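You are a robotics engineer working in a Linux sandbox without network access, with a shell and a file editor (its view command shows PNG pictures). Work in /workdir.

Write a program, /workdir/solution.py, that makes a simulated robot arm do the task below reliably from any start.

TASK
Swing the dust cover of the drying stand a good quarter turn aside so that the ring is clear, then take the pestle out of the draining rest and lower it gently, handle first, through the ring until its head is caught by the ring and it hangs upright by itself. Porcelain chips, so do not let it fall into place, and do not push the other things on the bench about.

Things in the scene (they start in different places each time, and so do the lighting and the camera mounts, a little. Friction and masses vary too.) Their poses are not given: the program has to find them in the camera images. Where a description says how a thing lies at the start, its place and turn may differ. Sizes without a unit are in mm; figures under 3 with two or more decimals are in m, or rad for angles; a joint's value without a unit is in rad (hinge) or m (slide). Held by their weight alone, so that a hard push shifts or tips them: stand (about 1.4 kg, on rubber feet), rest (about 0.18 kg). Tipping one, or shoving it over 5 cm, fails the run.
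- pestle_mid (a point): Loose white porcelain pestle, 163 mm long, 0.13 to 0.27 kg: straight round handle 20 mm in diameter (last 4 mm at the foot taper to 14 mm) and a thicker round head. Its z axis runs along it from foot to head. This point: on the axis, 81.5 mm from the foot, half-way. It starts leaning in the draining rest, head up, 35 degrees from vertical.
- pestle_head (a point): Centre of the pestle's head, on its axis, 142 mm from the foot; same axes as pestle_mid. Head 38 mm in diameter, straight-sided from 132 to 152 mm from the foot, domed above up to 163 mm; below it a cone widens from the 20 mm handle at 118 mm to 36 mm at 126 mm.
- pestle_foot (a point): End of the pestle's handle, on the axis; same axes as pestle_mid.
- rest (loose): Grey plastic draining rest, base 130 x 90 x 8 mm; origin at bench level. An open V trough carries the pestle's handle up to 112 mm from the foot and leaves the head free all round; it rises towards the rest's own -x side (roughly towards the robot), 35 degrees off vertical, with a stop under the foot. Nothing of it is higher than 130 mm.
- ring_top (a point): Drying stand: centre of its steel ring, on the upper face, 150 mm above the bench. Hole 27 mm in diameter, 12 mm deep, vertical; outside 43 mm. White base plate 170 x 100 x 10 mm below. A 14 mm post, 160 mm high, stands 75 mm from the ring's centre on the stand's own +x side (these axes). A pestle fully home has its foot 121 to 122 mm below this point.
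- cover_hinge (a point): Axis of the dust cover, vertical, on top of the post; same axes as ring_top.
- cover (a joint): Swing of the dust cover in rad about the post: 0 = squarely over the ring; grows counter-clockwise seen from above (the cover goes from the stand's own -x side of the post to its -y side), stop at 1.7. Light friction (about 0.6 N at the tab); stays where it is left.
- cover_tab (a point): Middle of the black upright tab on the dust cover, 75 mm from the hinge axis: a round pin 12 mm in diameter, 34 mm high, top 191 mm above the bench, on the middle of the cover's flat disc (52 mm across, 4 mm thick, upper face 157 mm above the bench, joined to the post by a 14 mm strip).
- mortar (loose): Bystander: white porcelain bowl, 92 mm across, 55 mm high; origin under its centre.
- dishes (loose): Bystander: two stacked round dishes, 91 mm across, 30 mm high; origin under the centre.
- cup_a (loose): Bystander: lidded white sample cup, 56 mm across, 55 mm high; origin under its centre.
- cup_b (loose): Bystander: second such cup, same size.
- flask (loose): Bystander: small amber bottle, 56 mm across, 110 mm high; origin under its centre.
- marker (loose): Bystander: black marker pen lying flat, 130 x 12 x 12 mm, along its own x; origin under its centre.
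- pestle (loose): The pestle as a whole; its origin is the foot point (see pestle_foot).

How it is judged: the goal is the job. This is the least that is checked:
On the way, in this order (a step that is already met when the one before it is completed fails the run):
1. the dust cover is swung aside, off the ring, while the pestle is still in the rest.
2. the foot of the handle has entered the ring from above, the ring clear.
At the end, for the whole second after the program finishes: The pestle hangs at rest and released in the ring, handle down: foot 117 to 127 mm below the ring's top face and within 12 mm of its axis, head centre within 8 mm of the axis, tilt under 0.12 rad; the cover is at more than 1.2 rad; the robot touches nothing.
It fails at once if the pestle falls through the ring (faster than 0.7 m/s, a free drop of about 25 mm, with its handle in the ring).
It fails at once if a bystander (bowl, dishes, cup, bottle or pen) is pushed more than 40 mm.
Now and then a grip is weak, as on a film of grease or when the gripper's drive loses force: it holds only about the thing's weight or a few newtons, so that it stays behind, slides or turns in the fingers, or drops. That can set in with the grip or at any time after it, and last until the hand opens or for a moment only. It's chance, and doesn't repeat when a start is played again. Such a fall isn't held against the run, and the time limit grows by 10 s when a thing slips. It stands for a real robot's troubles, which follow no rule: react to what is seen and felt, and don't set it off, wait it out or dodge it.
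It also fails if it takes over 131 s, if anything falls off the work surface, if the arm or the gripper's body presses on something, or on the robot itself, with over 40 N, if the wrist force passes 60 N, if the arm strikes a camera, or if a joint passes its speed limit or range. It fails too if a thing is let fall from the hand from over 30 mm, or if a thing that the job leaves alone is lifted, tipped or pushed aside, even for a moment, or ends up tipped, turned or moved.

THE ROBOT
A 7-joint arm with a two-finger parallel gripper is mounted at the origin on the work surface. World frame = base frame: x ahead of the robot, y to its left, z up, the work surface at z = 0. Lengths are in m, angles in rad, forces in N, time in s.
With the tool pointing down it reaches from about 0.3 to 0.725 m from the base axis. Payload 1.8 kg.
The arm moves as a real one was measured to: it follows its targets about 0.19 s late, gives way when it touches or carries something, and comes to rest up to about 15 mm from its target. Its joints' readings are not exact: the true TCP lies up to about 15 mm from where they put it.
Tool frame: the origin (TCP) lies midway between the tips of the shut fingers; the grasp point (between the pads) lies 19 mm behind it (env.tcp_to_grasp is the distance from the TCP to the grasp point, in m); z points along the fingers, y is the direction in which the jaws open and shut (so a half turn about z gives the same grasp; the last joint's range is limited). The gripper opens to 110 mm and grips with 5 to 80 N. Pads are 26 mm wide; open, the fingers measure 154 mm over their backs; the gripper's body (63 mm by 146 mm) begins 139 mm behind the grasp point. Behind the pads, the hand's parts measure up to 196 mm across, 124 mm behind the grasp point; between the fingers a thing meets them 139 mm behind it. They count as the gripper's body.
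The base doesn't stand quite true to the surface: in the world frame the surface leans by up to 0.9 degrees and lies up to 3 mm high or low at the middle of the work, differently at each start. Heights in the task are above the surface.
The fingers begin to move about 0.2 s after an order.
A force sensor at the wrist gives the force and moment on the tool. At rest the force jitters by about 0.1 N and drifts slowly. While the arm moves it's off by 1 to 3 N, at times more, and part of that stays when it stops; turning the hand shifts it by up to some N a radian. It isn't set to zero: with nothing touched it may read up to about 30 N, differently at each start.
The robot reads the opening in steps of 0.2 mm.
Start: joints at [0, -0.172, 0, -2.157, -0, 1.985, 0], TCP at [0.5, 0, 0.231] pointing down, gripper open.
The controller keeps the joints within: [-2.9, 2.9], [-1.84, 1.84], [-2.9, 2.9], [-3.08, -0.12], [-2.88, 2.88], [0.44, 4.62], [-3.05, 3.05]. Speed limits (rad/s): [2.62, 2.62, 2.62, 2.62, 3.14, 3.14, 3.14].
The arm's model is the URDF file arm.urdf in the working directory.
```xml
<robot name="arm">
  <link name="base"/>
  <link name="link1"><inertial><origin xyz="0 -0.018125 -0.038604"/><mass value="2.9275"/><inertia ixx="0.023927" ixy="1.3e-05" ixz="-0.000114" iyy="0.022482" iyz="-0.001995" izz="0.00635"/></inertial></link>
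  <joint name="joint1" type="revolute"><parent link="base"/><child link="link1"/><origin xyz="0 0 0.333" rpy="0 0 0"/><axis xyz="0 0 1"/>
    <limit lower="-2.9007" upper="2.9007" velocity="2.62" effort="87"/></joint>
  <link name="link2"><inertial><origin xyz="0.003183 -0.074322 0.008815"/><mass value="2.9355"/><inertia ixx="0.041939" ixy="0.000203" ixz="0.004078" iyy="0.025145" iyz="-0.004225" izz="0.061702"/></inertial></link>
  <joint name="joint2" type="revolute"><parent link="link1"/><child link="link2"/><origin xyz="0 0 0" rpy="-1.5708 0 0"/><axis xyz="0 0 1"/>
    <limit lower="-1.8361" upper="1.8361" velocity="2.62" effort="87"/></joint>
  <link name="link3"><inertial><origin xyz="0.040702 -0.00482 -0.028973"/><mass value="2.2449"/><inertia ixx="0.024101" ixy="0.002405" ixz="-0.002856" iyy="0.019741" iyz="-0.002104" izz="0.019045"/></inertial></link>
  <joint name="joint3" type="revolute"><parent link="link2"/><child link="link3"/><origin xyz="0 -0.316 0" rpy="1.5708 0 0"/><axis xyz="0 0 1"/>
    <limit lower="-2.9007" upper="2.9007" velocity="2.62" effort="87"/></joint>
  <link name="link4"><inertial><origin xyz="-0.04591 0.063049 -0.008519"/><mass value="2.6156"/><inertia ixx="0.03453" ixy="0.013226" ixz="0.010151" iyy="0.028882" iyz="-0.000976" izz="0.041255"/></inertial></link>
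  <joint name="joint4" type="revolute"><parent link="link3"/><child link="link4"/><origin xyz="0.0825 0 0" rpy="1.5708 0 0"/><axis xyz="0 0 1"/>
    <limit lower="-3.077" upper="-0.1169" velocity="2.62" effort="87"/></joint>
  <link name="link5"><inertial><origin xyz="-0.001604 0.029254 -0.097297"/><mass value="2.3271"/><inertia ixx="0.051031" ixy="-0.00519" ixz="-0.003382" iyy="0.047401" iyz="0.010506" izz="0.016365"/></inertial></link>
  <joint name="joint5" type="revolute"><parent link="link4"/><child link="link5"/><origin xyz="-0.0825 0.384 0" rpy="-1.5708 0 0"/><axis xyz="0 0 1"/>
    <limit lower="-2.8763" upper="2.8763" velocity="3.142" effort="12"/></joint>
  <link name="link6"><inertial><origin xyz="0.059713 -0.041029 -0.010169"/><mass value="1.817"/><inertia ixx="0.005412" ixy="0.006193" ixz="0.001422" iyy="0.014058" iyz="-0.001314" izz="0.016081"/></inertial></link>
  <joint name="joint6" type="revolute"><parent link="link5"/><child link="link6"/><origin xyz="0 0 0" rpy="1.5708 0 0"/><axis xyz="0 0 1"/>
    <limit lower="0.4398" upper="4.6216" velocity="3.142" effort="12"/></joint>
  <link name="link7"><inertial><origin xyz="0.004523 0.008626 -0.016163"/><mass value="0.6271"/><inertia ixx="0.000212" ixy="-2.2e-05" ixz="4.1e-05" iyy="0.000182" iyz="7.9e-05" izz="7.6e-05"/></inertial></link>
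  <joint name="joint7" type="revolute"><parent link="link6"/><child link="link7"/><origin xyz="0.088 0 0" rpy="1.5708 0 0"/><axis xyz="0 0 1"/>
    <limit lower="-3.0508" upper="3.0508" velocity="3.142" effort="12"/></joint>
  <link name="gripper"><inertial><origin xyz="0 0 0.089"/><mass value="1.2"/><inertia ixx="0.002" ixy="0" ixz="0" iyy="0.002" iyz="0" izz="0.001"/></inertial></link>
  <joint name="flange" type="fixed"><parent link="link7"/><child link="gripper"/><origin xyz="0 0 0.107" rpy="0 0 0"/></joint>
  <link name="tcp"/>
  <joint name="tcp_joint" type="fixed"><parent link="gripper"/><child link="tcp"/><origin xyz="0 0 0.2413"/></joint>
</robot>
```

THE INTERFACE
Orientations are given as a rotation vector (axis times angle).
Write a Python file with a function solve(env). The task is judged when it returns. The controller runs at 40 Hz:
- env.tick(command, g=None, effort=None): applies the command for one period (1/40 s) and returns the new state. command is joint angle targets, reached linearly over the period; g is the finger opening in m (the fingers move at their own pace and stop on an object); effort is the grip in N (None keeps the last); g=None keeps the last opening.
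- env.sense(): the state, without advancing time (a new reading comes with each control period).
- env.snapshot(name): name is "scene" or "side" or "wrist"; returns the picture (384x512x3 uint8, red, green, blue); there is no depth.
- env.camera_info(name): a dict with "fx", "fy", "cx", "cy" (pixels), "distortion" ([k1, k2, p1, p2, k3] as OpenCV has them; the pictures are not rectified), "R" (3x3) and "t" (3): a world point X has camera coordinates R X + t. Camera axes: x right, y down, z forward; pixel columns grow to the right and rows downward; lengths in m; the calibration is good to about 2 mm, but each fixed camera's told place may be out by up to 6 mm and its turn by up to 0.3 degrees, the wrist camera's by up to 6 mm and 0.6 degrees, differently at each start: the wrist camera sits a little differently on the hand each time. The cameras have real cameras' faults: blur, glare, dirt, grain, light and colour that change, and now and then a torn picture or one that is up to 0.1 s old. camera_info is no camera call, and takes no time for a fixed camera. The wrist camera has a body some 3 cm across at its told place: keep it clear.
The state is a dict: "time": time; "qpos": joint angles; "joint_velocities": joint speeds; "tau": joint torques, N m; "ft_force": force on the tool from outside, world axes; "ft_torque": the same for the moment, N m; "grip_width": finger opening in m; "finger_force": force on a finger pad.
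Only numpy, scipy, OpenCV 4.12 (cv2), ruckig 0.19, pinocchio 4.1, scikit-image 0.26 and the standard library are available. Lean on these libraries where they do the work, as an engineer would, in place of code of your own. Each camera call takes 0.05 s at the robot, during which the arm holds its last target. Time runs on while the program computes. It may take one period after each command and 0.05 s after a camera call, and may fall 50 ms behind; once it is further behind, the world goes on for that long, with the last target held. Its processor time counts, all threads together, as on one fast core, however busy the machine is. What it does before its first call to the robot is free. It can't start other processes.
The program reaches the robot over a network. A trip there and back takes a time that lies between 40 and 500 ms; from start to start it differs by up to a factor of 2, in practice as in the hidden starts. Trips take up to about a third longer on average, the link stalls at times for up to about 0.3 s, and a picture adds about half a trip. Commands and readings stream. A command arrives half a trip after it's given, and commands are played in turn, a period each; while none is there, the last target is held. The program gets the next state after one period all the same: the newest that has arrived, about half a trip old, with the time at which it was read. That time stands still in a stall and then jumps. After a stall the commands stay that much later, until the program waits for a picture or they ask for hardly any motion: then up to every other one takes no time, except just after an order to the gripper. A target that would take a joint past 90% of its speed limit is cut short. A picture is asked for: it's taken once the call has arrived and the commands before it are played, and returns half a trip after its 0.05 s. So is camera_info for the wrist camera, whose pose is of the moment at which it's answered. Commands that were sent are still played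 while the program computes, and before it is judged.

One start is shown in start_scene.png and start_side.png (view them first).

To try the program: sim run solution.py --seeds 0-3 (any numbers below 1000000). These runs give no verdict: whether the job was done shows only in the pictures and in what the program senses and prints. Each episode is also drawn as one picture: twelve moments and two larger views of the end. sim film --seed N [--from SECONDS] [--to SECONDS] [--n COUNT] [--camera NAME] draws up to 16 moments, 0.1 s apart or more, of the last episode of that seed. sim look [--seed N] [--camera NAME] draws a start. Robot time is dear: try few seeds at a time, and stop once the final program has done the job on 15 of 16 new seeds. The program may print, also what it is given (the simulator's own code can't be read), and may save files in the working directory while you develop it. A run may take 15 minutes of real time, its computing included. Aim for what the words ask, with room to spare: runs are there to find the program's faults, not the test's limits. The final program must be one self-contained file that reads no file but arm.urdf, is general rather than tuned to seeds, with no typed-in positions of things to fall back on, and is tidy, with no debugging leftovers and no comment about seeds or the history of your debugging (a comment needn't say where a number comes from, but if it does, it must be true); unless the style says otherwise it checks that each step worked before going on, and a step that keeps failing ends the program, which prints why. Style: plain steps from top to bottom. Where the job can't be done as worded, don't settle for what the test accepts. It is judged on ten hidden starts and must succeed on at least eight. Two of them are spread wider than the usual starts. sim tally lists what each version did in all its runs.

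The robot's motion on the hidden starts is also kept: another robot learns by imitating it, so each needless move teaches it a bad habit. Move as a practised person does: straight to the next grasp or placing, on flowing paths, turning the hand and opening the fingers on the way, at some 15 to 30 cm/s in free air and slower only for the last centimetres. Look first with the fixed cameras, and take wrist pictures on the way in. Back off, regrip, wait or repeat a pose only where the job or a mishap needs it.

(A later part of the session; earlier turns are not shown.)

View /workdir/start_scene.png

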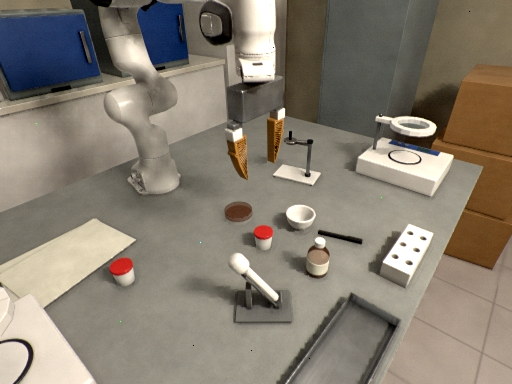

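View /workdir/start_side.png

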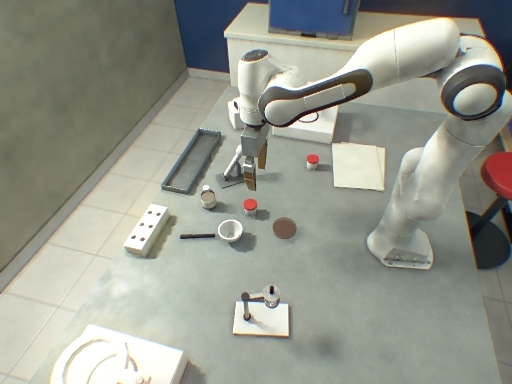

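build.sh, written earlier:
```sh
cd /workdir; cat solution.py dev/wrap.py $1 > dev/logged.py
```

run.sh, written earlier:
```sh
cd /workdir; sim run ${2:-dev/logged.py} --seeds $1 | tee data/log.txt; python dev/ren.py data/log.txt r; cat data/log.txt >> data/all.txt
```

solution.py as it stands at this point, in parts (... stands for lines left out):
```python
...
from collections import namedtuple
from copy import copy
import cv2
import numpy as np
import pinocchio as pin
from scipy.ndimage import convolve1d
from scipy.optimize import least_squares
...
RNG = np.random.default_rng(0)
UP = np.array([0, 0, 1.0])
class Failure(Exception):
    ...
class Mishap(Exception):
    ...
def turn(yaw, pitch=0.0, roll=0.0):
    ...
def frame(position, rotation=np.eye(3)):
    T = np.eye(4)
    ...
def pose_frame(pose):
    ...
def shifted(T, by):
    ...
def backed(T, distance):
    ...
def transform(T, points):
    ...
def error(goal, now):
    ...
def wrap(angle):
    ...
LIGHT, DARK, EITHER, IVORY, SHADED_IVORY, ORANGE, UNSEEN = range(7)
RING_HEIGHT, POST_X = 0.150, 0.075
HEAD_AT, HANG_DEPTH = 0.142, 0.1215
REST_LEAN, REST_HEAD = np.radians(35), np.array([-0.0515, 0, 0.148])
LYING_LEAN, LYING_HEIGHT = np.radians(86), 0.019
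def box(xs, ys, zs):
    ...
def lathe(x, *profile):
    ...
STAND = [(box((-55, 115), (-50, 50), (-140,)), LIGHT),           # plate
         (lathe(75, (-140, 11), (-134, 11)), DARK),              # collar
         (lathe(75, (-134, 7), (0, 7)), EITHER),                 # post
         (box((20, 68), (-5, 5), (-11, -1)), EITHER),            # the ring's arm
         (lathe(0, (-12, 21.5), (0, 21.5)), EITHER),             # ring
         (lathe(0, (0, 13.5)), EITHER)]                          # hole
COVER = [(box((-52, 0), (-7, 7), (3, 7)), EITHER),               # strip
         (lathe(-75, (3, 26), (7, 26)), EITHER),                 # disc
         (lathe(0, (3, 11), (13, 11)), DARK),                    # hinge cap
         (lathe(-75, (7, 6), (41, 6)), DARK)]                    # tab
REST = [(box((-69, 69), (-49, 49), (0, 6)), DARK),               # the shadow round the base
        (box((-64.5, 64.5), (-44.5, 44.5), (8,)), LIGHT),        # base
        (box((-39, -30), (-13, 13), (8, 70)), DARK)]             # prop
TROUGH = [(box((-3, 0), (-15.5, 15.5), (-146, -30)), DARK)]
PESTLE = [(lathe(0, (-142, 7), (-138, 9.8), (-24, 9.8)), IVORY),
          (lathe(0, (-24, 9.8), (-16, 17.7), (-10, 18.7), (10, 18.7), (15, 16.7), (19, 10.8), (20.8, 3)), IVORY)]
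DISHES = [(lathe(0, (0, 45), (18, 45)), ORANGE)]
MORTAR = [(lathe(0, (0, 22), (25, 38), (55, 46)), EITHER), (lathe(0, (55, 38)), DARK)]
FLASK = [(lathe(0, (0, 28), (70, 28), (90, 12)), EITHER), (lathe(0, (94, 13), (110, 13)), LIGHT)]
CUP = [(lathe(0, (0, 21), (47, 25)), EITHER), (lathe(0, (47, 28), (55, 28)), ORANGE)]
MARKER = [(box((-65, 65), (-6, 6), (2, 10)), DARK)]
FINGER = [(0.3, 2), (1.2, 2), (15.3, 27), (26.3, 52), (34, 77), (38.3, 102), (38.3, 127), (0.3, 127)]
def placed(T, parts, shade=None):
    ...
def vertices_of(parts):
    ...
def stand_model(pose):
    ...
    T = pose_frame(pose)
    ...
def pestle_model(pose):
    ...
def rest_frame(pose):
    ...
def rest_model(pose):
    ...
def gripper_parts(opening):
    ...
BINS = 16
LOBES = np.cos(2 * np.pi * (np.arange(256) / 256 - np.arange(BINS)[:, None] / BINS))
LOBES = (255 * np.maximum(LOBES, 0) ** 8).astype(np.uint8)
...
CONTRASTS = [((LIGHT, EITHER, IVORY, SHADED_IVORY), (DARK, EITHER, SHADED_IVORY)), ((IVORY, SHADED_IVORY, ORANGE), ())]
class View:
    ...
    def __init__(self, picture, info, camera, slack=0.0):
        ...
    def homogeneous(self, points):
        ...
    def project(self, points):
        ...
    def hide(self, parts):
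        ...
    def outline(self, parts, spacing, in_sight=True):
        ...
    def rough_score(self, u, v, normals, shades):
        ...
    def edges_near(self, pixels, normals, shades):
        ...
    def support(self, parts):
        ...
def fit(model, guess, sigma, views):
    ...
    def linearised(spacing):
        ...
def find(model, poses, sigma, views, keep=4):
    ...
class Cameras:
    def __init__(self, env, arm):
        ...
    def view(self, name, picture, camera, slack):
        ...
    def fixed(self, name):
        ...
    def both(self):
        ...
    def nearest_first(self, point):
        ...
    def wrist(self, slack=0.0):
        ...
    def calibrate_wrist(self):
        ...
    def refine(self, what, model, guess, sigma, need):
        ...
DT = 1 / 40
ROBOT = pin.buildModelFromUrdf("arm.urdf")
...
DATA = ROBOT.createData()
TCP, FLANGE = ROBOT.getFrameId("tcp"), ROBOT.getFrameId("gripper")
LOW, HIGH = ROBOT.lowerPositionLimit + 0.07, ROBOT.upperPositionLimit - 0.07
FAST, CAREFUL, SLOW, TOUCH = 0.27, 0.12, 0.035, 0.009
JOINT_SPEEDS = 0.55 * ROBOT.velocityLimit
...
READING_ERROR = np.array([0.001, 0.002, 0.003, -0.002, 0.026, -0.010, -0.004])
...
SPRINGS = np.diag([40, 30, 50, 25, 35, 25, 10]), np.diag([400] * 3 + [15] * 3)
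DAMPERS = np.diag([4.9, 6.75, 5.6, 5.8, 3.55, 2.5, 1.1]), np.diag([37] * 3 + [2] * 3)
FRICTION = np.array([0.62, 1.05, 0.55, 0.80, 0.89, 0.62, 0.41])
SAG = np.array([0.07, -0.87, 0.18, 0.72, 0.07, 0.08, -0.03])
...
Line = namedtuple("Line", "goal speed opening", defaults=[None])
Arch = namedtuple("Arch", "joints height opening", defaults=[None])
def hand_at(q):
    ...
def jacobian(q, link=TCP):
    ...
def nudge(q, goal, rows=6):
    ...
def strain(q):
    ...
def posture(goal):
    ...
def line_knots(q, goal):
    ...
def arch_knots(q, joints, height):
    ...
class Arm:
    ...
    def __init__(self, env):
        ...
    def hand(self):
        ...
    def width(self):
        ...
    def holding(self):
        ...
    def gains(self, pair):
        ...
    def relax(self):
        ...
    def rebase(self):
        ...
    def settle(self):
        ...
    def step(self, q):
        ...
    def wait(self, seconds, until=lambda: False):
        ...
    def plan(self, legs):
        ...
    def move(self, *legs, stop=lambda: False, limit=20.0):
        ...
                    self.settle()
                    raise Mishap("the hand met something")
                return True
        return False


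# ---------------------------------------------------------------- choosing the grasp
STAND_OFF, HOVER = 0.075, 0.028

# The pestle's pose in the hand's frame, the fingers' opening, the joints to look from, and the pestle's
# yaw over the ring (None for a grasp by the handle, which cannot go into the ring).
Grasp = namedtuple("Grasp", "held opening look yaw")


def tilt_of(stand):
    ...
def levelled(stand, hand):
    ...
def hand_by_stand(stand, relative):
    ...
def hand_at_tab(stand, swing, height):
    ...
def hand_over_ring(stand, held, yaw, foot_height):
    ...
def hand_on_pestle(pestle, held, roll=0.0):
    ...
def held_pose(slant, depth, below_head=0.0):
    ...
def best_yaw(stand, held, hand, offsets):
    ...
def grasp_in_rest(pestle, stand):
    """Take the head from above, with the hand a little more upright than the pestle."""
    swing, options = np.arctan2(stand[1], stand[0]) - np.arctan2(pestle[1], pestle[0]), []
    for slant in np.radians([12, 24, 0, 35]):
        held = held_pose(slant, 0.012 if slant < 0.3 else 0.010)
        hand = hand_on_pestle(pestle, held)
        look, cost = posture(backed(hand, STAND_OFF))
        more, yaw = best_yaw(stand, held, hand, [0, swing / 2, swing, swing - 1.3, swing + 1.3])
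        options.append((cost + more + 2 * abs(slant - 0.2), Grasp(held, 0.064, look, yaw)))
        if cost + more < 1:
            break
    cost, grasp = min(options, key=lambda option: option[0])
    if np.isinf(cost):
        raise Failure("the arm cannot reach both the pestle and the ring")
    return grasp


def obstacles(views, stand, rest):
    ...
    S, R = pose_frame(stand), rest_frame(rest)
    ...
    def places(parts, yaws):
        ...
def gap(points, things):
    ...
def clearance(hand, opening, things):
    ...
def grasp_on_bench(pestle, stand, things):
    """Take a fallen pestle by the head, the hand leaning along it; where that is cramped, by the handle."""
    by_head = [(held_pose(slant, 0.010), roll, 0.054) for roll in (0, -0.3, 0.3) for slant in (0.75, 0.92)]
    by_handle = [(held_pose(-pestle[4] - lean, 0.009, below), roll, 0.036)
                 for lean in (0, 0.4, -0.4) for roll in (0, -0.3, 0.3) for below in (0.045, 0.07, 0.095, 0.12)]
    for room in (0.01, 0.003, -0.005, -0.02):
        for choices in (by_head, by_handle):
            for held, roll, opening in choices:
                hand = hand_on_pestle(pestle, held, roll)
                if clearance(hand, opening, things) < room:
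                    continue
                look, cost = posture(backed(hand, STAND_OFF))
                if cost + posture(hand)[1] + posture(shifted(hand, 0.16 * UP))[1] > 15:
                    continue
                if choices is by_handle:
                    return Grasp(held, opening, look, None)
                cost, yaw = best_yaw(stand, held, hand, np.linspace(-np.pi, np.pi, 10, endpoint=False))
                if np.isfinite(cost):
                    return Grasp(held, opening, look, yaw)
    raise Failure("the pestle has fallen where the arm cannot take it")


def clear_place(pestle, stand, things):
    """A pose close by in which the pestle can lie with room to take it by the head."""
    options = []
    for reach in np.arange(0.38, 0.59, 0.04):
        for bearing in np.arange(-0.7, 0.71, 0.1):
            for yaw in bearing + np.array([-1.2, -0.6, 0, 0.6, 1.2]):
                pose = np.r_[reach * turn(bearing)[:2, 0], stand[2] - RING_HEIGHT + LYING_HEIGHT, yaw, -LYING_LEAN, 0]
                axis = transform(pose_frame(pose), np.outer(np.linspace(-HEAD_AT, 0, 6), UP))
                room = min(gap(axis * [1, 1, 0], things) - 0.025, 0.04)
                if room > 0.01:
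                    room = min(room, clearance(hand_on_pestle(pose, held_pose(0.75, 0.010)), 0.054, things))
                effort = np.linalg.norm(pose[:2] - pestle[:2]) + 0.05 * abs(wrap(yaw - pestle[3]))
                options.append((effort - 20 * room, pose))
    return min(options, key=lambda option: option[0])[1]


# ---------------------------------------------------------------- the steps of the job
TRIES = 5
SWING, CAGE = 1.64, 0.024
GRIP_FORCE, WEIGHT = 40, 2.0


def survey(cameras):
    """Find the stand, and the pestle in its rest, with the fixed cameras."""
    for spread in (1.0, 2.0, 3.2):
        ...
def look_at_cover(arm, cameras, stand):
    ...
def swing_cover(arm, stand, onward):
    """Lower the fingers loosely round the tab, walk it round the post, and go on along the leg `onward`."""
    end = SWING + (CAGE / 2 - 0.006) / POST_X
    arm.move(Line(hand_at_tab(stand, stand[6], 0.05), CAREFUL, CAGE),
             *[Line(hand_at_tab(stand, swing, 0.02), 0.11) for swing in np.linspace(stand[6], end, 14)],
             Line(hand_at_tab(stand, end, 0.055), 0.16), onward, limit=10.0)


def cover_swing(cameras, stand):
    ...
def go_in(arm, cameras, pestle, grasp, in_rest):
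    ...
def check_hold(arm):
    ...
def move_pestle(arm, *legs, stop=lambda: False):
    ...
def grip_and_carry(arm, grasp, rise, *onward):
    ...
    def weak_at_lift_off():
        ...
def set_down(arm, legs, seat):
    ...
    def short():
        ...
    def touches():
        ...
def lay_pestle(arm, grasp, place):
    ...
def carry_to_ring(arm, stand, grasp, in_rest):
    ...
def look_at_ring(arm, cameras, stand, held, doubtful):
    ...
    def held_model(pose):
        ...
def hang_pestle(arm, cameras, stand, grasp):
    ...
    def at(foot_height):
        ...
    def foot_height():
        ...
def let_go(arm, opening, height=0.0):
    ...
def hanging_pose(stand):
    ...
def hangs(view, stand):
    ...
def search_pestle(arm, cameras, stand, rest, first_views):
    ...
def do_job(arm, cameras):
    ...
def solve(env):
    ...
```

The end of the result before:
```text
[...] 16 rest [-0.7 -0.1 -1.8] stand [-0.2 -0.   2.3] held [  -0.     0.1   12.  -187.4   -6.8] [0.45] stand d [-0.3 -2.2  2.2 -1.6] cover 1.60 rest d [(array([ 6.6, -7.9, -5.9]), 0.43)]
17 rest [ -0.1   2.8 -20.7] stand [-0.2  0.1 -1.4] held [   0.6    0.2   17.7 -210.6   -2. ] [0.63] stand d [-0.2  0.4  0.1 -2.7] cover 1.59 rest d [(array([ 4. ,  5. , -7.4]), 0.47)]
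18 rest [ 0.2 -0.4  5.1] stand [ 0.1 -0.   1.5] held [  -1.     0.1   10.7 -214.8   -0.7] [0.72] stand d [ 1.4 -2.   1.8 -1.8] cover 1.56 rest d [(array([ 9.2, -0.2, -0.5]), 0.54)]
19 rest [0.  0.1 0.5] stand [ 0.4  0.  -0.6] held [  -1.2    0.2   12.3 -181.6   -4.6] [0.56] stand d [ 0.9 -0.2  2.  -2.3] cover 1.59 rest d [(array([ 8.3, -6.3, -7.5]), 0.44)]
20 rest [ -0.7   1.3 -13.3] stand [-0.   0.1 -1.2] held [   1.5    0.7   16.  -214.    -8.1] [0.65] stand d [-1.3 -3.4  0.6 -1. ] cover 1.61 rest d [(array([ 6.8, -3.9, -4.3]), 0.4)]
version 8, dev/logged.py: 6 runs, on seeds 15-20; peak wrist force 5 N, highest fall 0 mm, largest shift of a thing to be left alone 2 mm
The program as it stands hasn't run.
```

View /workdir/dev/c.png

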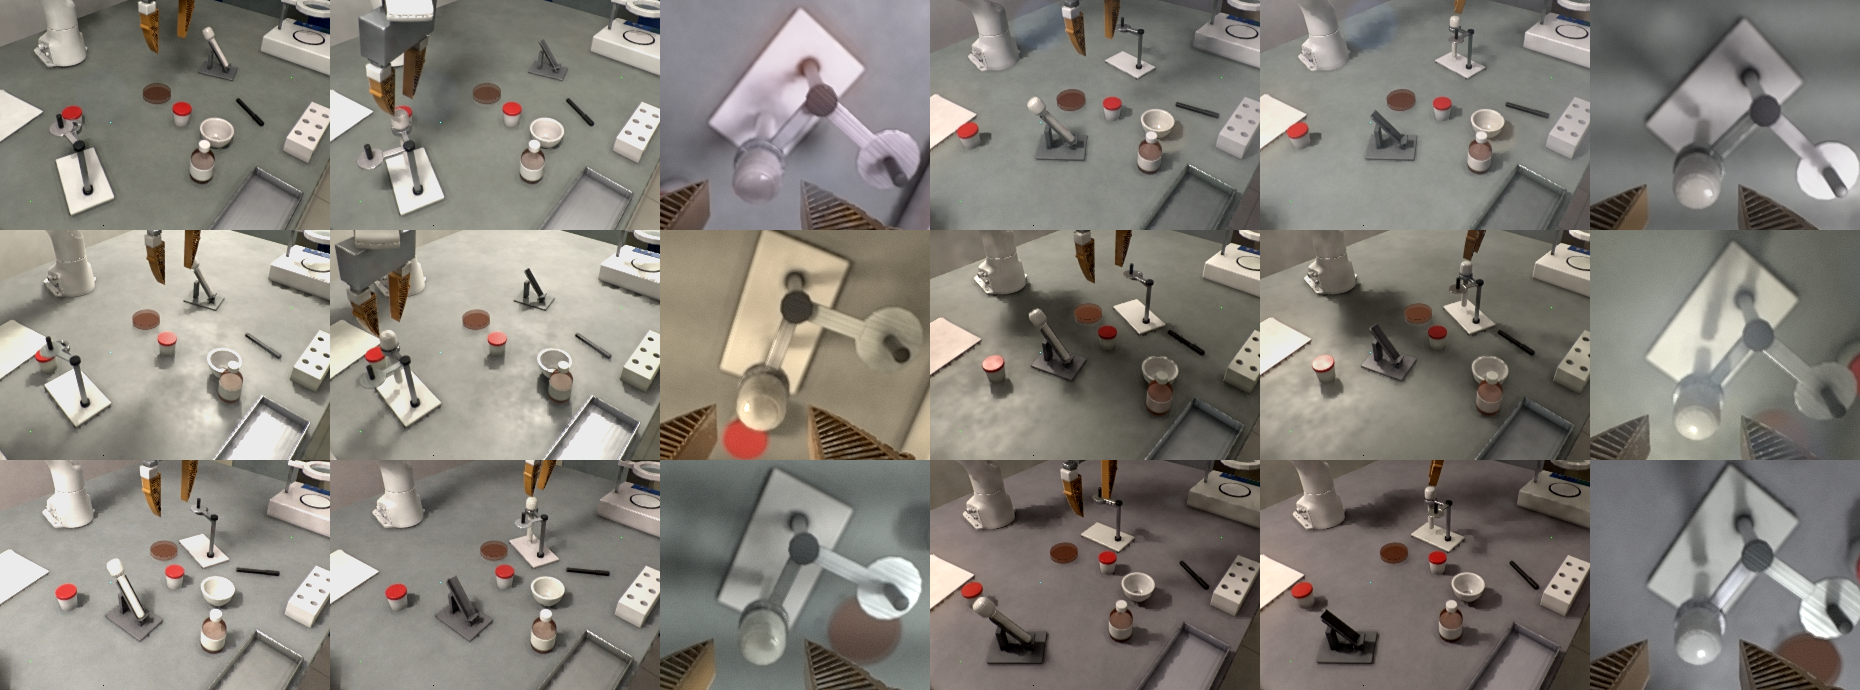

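```bash
cd /workdir; python - <<'E'
s=open('solution.py').read()
def R(a,b):
    global s
    assert s.count(a)>=1,a
    s=s.replace(a,b)
R("held_pose(slant, 0.012 if slant < 0.3 else 0.010)","held_pose(slant, GRIP_DEPTH)")
R("held_pose(slant, 0.010)","held_pose(slant, GRIP_DEPTH)"); R("held_pose(0.75, 0.010)","held_pose(0.75, GRIP_DEPTH)")
R("STAND_OFF, HOVER = 0.075, 0.028","GRIP_DEPTH, STAND_OFF, HOVER = 0.010, 0.075, 0.028")
R("SWING, CAGE = 1.64","SWING, CAGE = 1.61")
R("    end = SWING + (CAGE / 2 - 0.006) / POST_X\n","    end = SWING + 0.010 / POST_X  # the tab trails by its play between the fingers and the arm's give\n")
open('solution.py','w').write(s)
E
cat > dev/drop.py <<'E'


_st2 = Arm.step
_D = dict(n=0, done=False, left=0)
def _dropstep(self, q):
    if self.load and not _D['done']:
        _D['n'] += 1
        if 'at' not in _D: _D['at'] = 22 + int(self.q[0] * 1e4) % 65
        if _D['n'] == _D['at']: _D['done'] = True; _D['left'] = 7; print('  forced drop at', hand_at(q)[:3, 3].round(3))
    if _D['left'] > 0:
        _D['left'] -= 1; keep = self.opening; self.opening = 0.044; _st2(self, q); self.opening = keep
    else: _st2(self, q)
Arm.step = _dropstep
_gb = grasp_on_bench
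def grasp_on_bench(pestle, stand, things):
    g = _gb(pestle, stand, things); print('  lying', pestle.round(3), 'held', g.held.round(3), 'yaw', g.yaw, 'q', g.look.round(2), 'clear', round(clearance(hand_at(g.look) @ frame([0, 0, -STAND_OFF]), g.opening, things), 3)); return g
E
sh dev/build.sh dev/drop.py; sh dev/run.sh 21-24; python dev/moved.py 21 22 23 24
```

View /workdir/dev/c.png

```text
seed 21: ran (36.15 s, 2.15 s of it while the program computed)
  peaks (forces smoothed over 0.04 s; joint_speed as a share of its limit): {'wrist_N': 4.32, 'joint_speed': 0.56}
  printed:
      forced drop at [0.56  0.235 0.24 ]
    With the pestle: the pestle slipped out of the fingers.
    The pestle is now at the bench.
      lying [ 0.425  0.18   0.022 -2.942 -1.518 -0.   ] held [ 0.    0.    0.01  0.   -0.92  0.  ] yaw -2.313937367679115 q [-0.22  0.74  0.73 -1.51 -0.32  1.5  -2.76] clear 0.015
      seat True entry [-0.5  0. ] end [ 0.8 -0.1  1.3] F entry [0.8 1.  1.4] Fmax [2.7 1.3 3.7]
    The cover is aside and the pestle hangs in the ring.
      force dips [[13.867, 3.682, 0.037]]
    1799222217924068268
seed 22: ran (33.75 s, 2.08 s of it while the program computed)
  peaks (forces smoothed over 0.04 s; joint_speed as a share of its limit): {'wrist_N': 4.57, 'joint_speed': 0.54}
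  printed:
      forced drop at [ 0.546 -0.155  0.304]
    With the pestle: the pestle slipped out of the fingers.
    The pestle is now at the bench.
      lying [ 0.381 -0.09   0.018  0.235 -1.487 -0.   ] held [ 0.    0.    0.01  0.   -0.92  0.  ] yaw -0.6033441636685881 q [-1.06 -0.42  0.36 -2.93  1.12  2.3  -1.75] clear 0.046
      seat True entry [0.2 0.6] end [-1.4 -1.6  7.3] F entry [0.7 0.9 1.3] Fmax [1.5 1.7 2.9]
    The cover is aside and the pestle hangs in the ring.
      force dips [[13.683, 17.793, 0.035], [13.892, 11.441, 0.035], [26.258, 15.007, 0.035]]
    1799222253248746082
seed 23: ran (39.29 s, 2.11 s of it while the program computed)
  peaks (forces smoothed over 0.04 s; joint_speed as a share of its limit): {'wrist_N': 4.52, 'joint_speed': 0.55}
  printed:
      forced drop at [0.476 0.339 0.239]
    With the pestle: the pestle slipped out of the fingers.
    The pestle is now at the bench.
      lying [ 0.391  0.221  0.017  0.206 -1.526  0.   ] held [ 0.    0.    0.01  0.   -0.92  0.  ] yaw 1.4627008075164882 q [-0.22 -0.44  0.77 -2.81 -2.34  3.27  2.73] clear 0.087
      seat True entry [0.8 0. ] end [ 1.2 -1.6  0.5] F entry [0.8 1.2 1.3] Fmax [1.1 2.1 3.7]
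    The cover is aside and the pestle hangs in the ring.
      force dips [[15.083, 19.562, 0.036]]
    1799222227818411228
seed 24: ran (30.09 s, 1.85 s of it while the program computed)
  peaks (forces smoothed over 0.04 s; joint_speed as a share of its limit): {'wrist_N': 8.37, 'joint_speed': 0.53}
  printed:
      forced drop at [ 0.513 -0.171  0.304]
    With the pestle: the pestle slipped out of the fingers.
    The pestle is now at the bench.
      lying [ 0.446  0.076  0.022 -0.853 -1.549  0.   ] held [-0.088  0.    -0.026  0.    -1.949  0.   ] yaw None q [-0.33  0.22  0.02 -2.13  0.49  2.09  0.18] clear 0.011
      seat True entry [-1.1  0.5] end [ 1.8 -0.7  2.1] F entry  Fmax [0.7 0.5 3.3]
    With the pestle: the way is out of the arm's reach.
    Stopped: the way is out of the arm's reach.
      force dips [[13.275, 0.638, 0.038]]
    1799222193683566014
seed 21 drawn, picture: /workdir/pics/film_58_21.png
seed 22 drawn, picture: /workdir/pics/film_58_22.png
seed 23 drawn, picture: /workdir/pics/film_58_23.png
seed 24 drawn, picture: /workdir/pics/film_58_24.png
4 run
21 rest [-0.5 -0.4  7.9] stand [-0.1 -0.3  4.4] held [  -0.7    0.2    5.2 -937.5    0.4] [0.68] stand d [-0.4  1.3  2.1 -0.4] cover 1.62 rest d [(array([  3. ,  -1.8, -12.2]), 0.48)]
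22 rest [-0.1  0.3 -3.2] stand [-0.  0.  0.] held [   0.4    0.4    8.9 -917.8    5.2] [0.78] stand d [-0.6  0.3  1.  -8.3] cover 1.62 rest d [(array([ 5.7, -7. , -3.8]), 0.4)]
23 rest [-0.1  0.2 -0.9] stand [-0.1 -0.4  5. ] held [  -1.3   -0.     5.8 -927.1   -1.1] [0.64] stand d [ 1.  -3.1  2.6  1.7] cover 1.59 rest d [(array([ 0.5,  3.4, -7. ]), 0.52)]
24 rest [ 0.1  0.5 -3.9] stand [ 0.2 -0.2  0.4] held   stand d   rest d [(array([ 1.8, -1.1, -6.4]), 0.54)]
```

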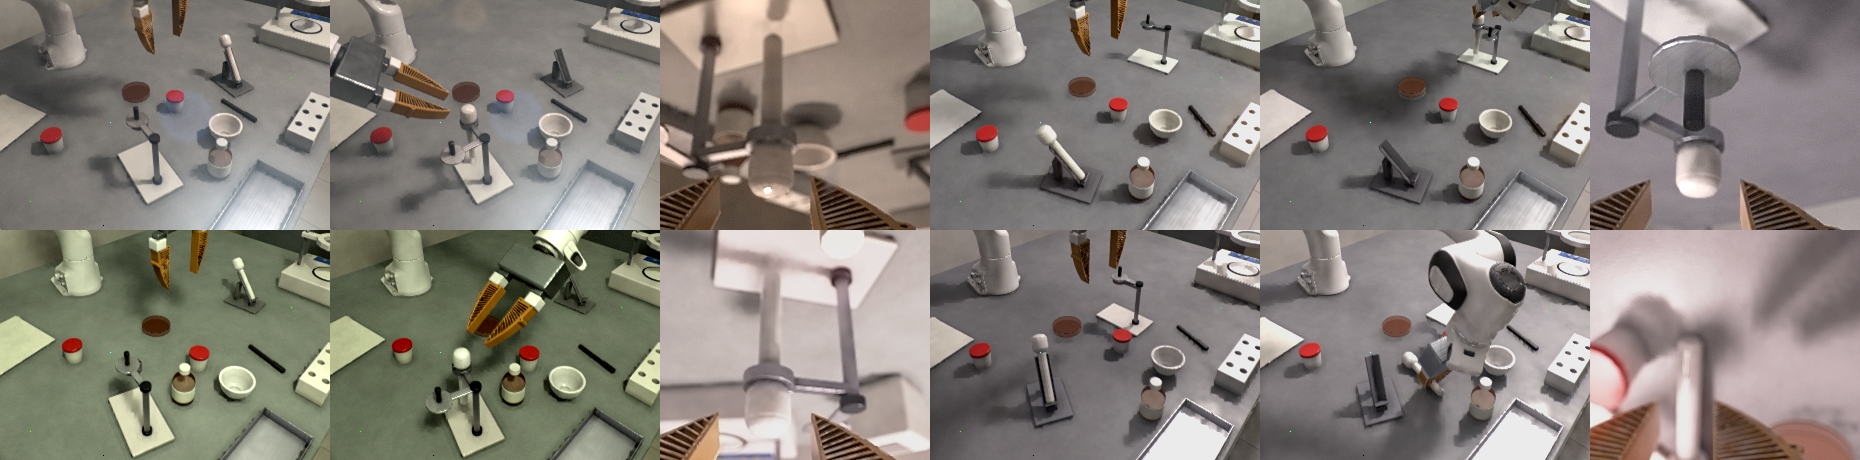

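```bash
cd /workdir; ONLY=look_at_ring python dev/show.py 22 24 | grep -v 'calibrate'; python - <<'E'
import pickle,sys; sys.path.insert(0,'.')
from solution import *
np.set_printoptions(precision=3,suppress=True,linewidth=200)
L=pickle.load(open('data/r_s24.pkl','rb'))['L']; print(L[-1][0],hand_at(L[-1][0]))
E
sim film --seed 23 --from 17 --to 32 --n 16
```

View /workdir/dev/a.png

View /workdir/dev/b.png

```text
seed 22
 t=1.0 <genexpr> stand_mo [ 0.428  0.337  0.149  0.141  0.002 -0.001  0.115] d [  3.3   2.5  -1.3 -59.2   2.3  -0.8 -34.9] share [0.64 0.63 0.58] 
 t=1.0 <genexpr> rest_mod [ 0.559 -0.253  0.146  0.383 -0.61   0.001] d [ -5.6   1.5  -1.7 -17.4   0.6   1.2] share [0.37 0.22 0.21 0.11] 
 t=4.5 refine stand_mo [ 0.429  0.34   0.147  0.141  0.007 -0.006  0.114] d [ 0.5  2.6 -1.5  0.1  4.8 -5.4 -0.6] share [0.67] 
 t=9.6 cover_swin stand_mo [0.43  0.341 0.146 0.137 0.002 0.    1.614] d [ 0.6  0.4 -1.2 -3.9  2.3  0.1  4.4] share [0.62] [0.45]
 t=10.2 refine rest_mod [ 0.566 -0.257  0.141  0.389 -0.604  0.003] d [ 5.7 -7.  -3.8  5.9  5.8  1.9] share [0.4] 
 t=15.7 search_pes pestle_m [ 0.56  -0.251  0.145  0.381 -0.61  -0.   ] d [-0.6 -0.3 -0.1 -1.9  0.2 -1.6] share [0.25 0.09] 
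 t=15.7 <genexpr> pestle_m [ 0.381 -0.09   0.018  0.235 -1.487 -0.   ] d [ -3.9   5.5  -1.2 -45.4  14.4  -0. ] share [0.61 0.6  0.5  0.35] 
 t=15.7 <genexpr> <lambda> [ 0.383  0.037  0.003 -0.009 -0.    -0.   ] d [-2.   2.1  3.4 -8.7 -0.  -0. ] share [0.38 0.15 0.15 0.11] 
 t=15.7 <genexpr> <lambda> [ 0.694  0.048 -0.002  0.002 -0.    -0.   ] d [-1.3  3.2 -1.9  1.9 -0.  -0. ] share [0.44 0.35 0.2  0.16] 
 t=15.7 <genexpr> <lambda> [ 0.361 -0.299  0.     0.01  -0.    -0.   ] d [-4.2 -3.8  0.1  9.6 -0.  -0. ] share [0.38 0.32 0.3  0.13] 
 t=15.7 <genexpr> <lambda> [ 0.753  0.159 -0.001  2.588  0.    -0.   ] d [-2.1  4.4 -1.1 88.2  0.  -0. ] share [0.44 0.34 0.29 0.28] 
 t=19.5 refine pestle_m [ 0.385 -0.091  0.018  0.244 -1.498 -0.   ] d [  3.7  -1.7   0.3   9.3 -11.5   0. ] share [0.6] 
 t=25.3 look_at_ri held_mod [ 0.     0.     0.009  0.    -0.918  0.005] d [ 0.4  0.4 -1.1  0.   2.2  5.2] share [0.66] [0.78]
 t=25.3 look_at_ri stand_mo [ 0.429  0.341  0.148  0.133  0.009 -0.007  1.614] d [-0.6  0.3  1.  -8.3  1.7 -0.6 -0.1] share [0.41] 
 t=26.2 look_at_ri stand_mo [ 0.43   0.34   0.148  0.133  0.    -0.     1.617] d [ 1.5 -0.6 -0.4  0.   0.1 -0.2  2.5] share [0.62 0.57] 
 t=26.2 look_at_ri <lambda> [ 0.428  0.341  0.147  0.131  0.013 -0.01   1.609  0.     0.     0.009  0.    -0.92   0.005] d [-0.8  0.4 -0.9 -2.   4.6 -2.9 -5.2 -0.   0.1  0.  -0.  -1.8 -0.4] share [0.59] 
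 t=31.4 hangs <lambda> [ 0.426  0.342  0.169  0.     0.001 -0.001] d [-3.4 -1.1  1.3  0.   1.4 -1.2] share [0.53] 
seed 24
 t=1.5 <genexpr> stand_mo [ 0.466  0.144  0.151  0.003 -0.003  0.001  0.045] d [   1.    -0.7    0.8    3.1   -3.3    1.4 -105.5] share [0.63 0.62 0.61] 
 t=1.5 <genexpr> rest_mod [ 0.517 -0.226  0.147 -0.504 -0.611  0.006] d [-8.1 -0.5 -0.8 95.6 -0.3  6. ] share [0.47 0.22 0.13 0.1 ] 
 t=4.5 refine stand_mo [ 0.465  0.146  0.155  0.004 -0.003  0.019  0.014] d [ -0.9   2.1   4.1   0.5  -0.2  17.9 -30.4] share [0.55] 
 t=8.7 cover_swin stand_mo [ 0.466  0.144  0.156 -0.003 -0.002  0.004  1.613] d [ 0.8 -1.5  1.7 -6.1 -1.7  3.7  3.5] share [0.62] [0.45]
 t=9.5 refine rest_mod [ 0.518 -0.226  0.145 -0.523 -0.608  0.024] d [  1.8  -1.1  -6.4 -19.1   2.8  17.6] share [0.54] 
 t=15.5 search_pes pestle_m [ 0.522 -0.224  0.15  -0.51  -0.618  0.001] d [ 6.2  0.6 -1.2 -5.9 -7.  -4.6] share [0.18 0.15] 
 t=15.5 <genexpr> pestle_m [ 0.446  0.076  0.022 -0.853 -1.549  0.   ] d [  0.5   0.6   3.  167.  -47.7   0. ] share [0.35 0.3  0.24 0.23] 
 t=15.5 <genexpr> <lambda> [ 0.396 -0.025  0.005 -0.003 -0.    -0.   ] d [ 0.8  0.4  4.9 -3.5 -0.  -0. ] share [0.4  0.18 0.16 0.12] 
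 t=15.5 <genexpr> <lambda> [ 0.724  0.033  0.002 -0.002 -0.     0.   ] d [-1.4 -2.1  2.4 -1.6 -0.   0. ] share [0.48 0.38 0.29 0.18] 
 t=15.5 <genexpr> <lambda> [ 0.332 -0.284  0.001 -0.012 -0.    -0.   ] d [ -3.    0.9   0.8 -11.5  -0.   -0. ] share [0.33 0.26 0.22 0.13] 
 t=15.5 <genexpr> <lambda> [0.714 0.207 0.002 2.794 0.    0.   ] d [-1.4  1.7  2.1 43.8  0.   0. ] share [0.5  0.47 0.31 0.28] 
 t=18.8 refine pestle_m [ 0.456  0.08   0.021 -0.921 -1.518 -0.   ] d [ 10.1   4.3  -1.3 -67.5  30.7  -0. ] share [0.43] 
[-0.202  1.035 -0.    -0.895 -0.029  1.502  0.005] [[ 0.886  0.199  0.419  0.62 ]
 [-0.18   0.98  -0.084 -0.126]
 [-0.428 -0.001  0.904  0.011]
 [ 0.    -0.    -0.     1.   ]]
picture: /workdir/pics/part_0_23.png
```

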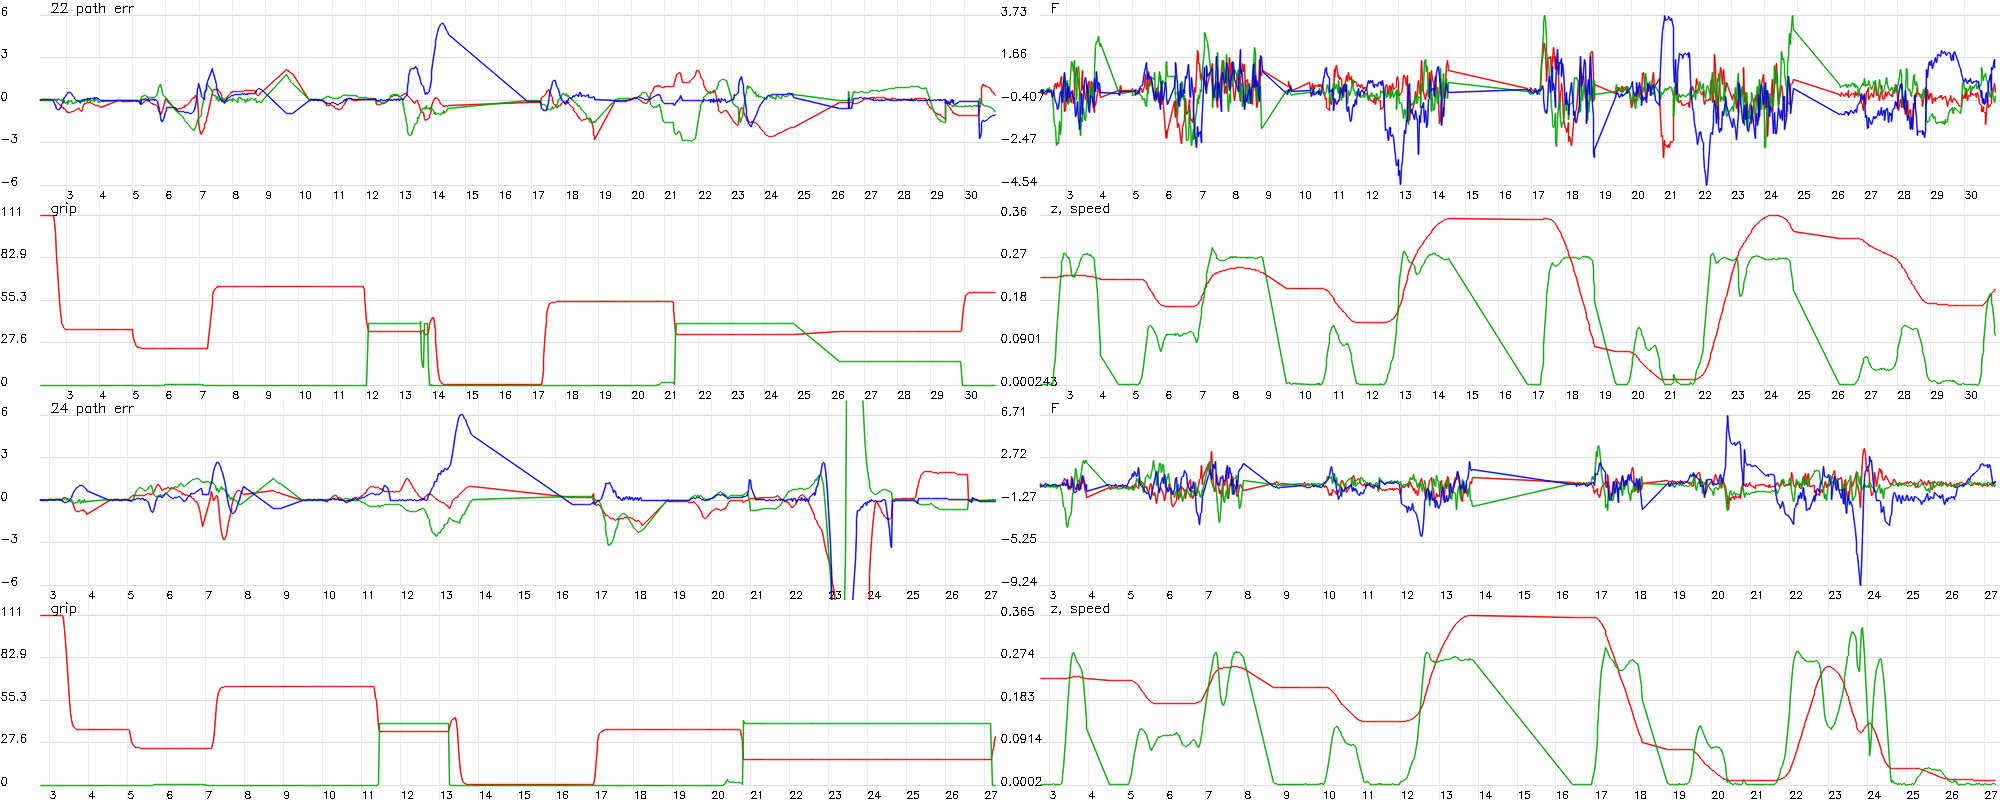

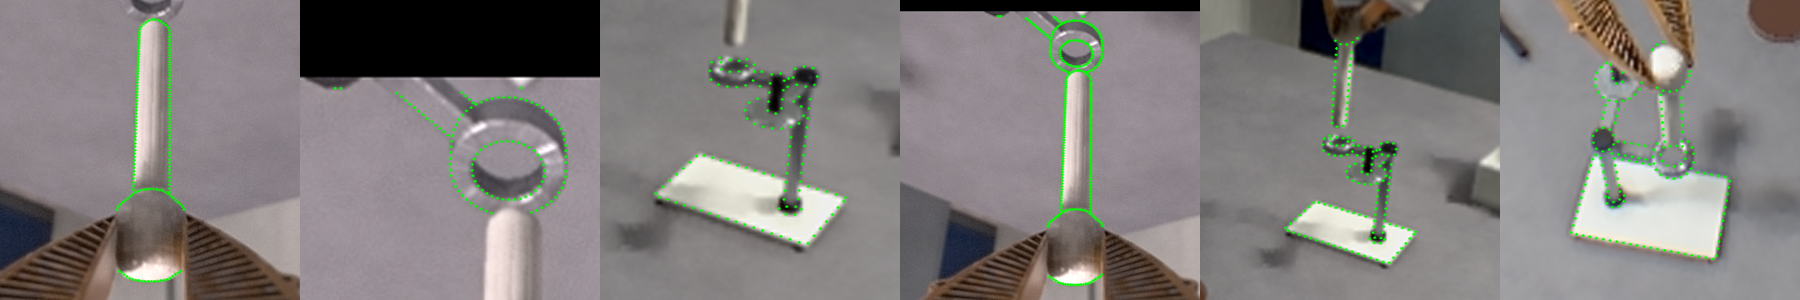

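View /workdir/pics/part_0_23.png

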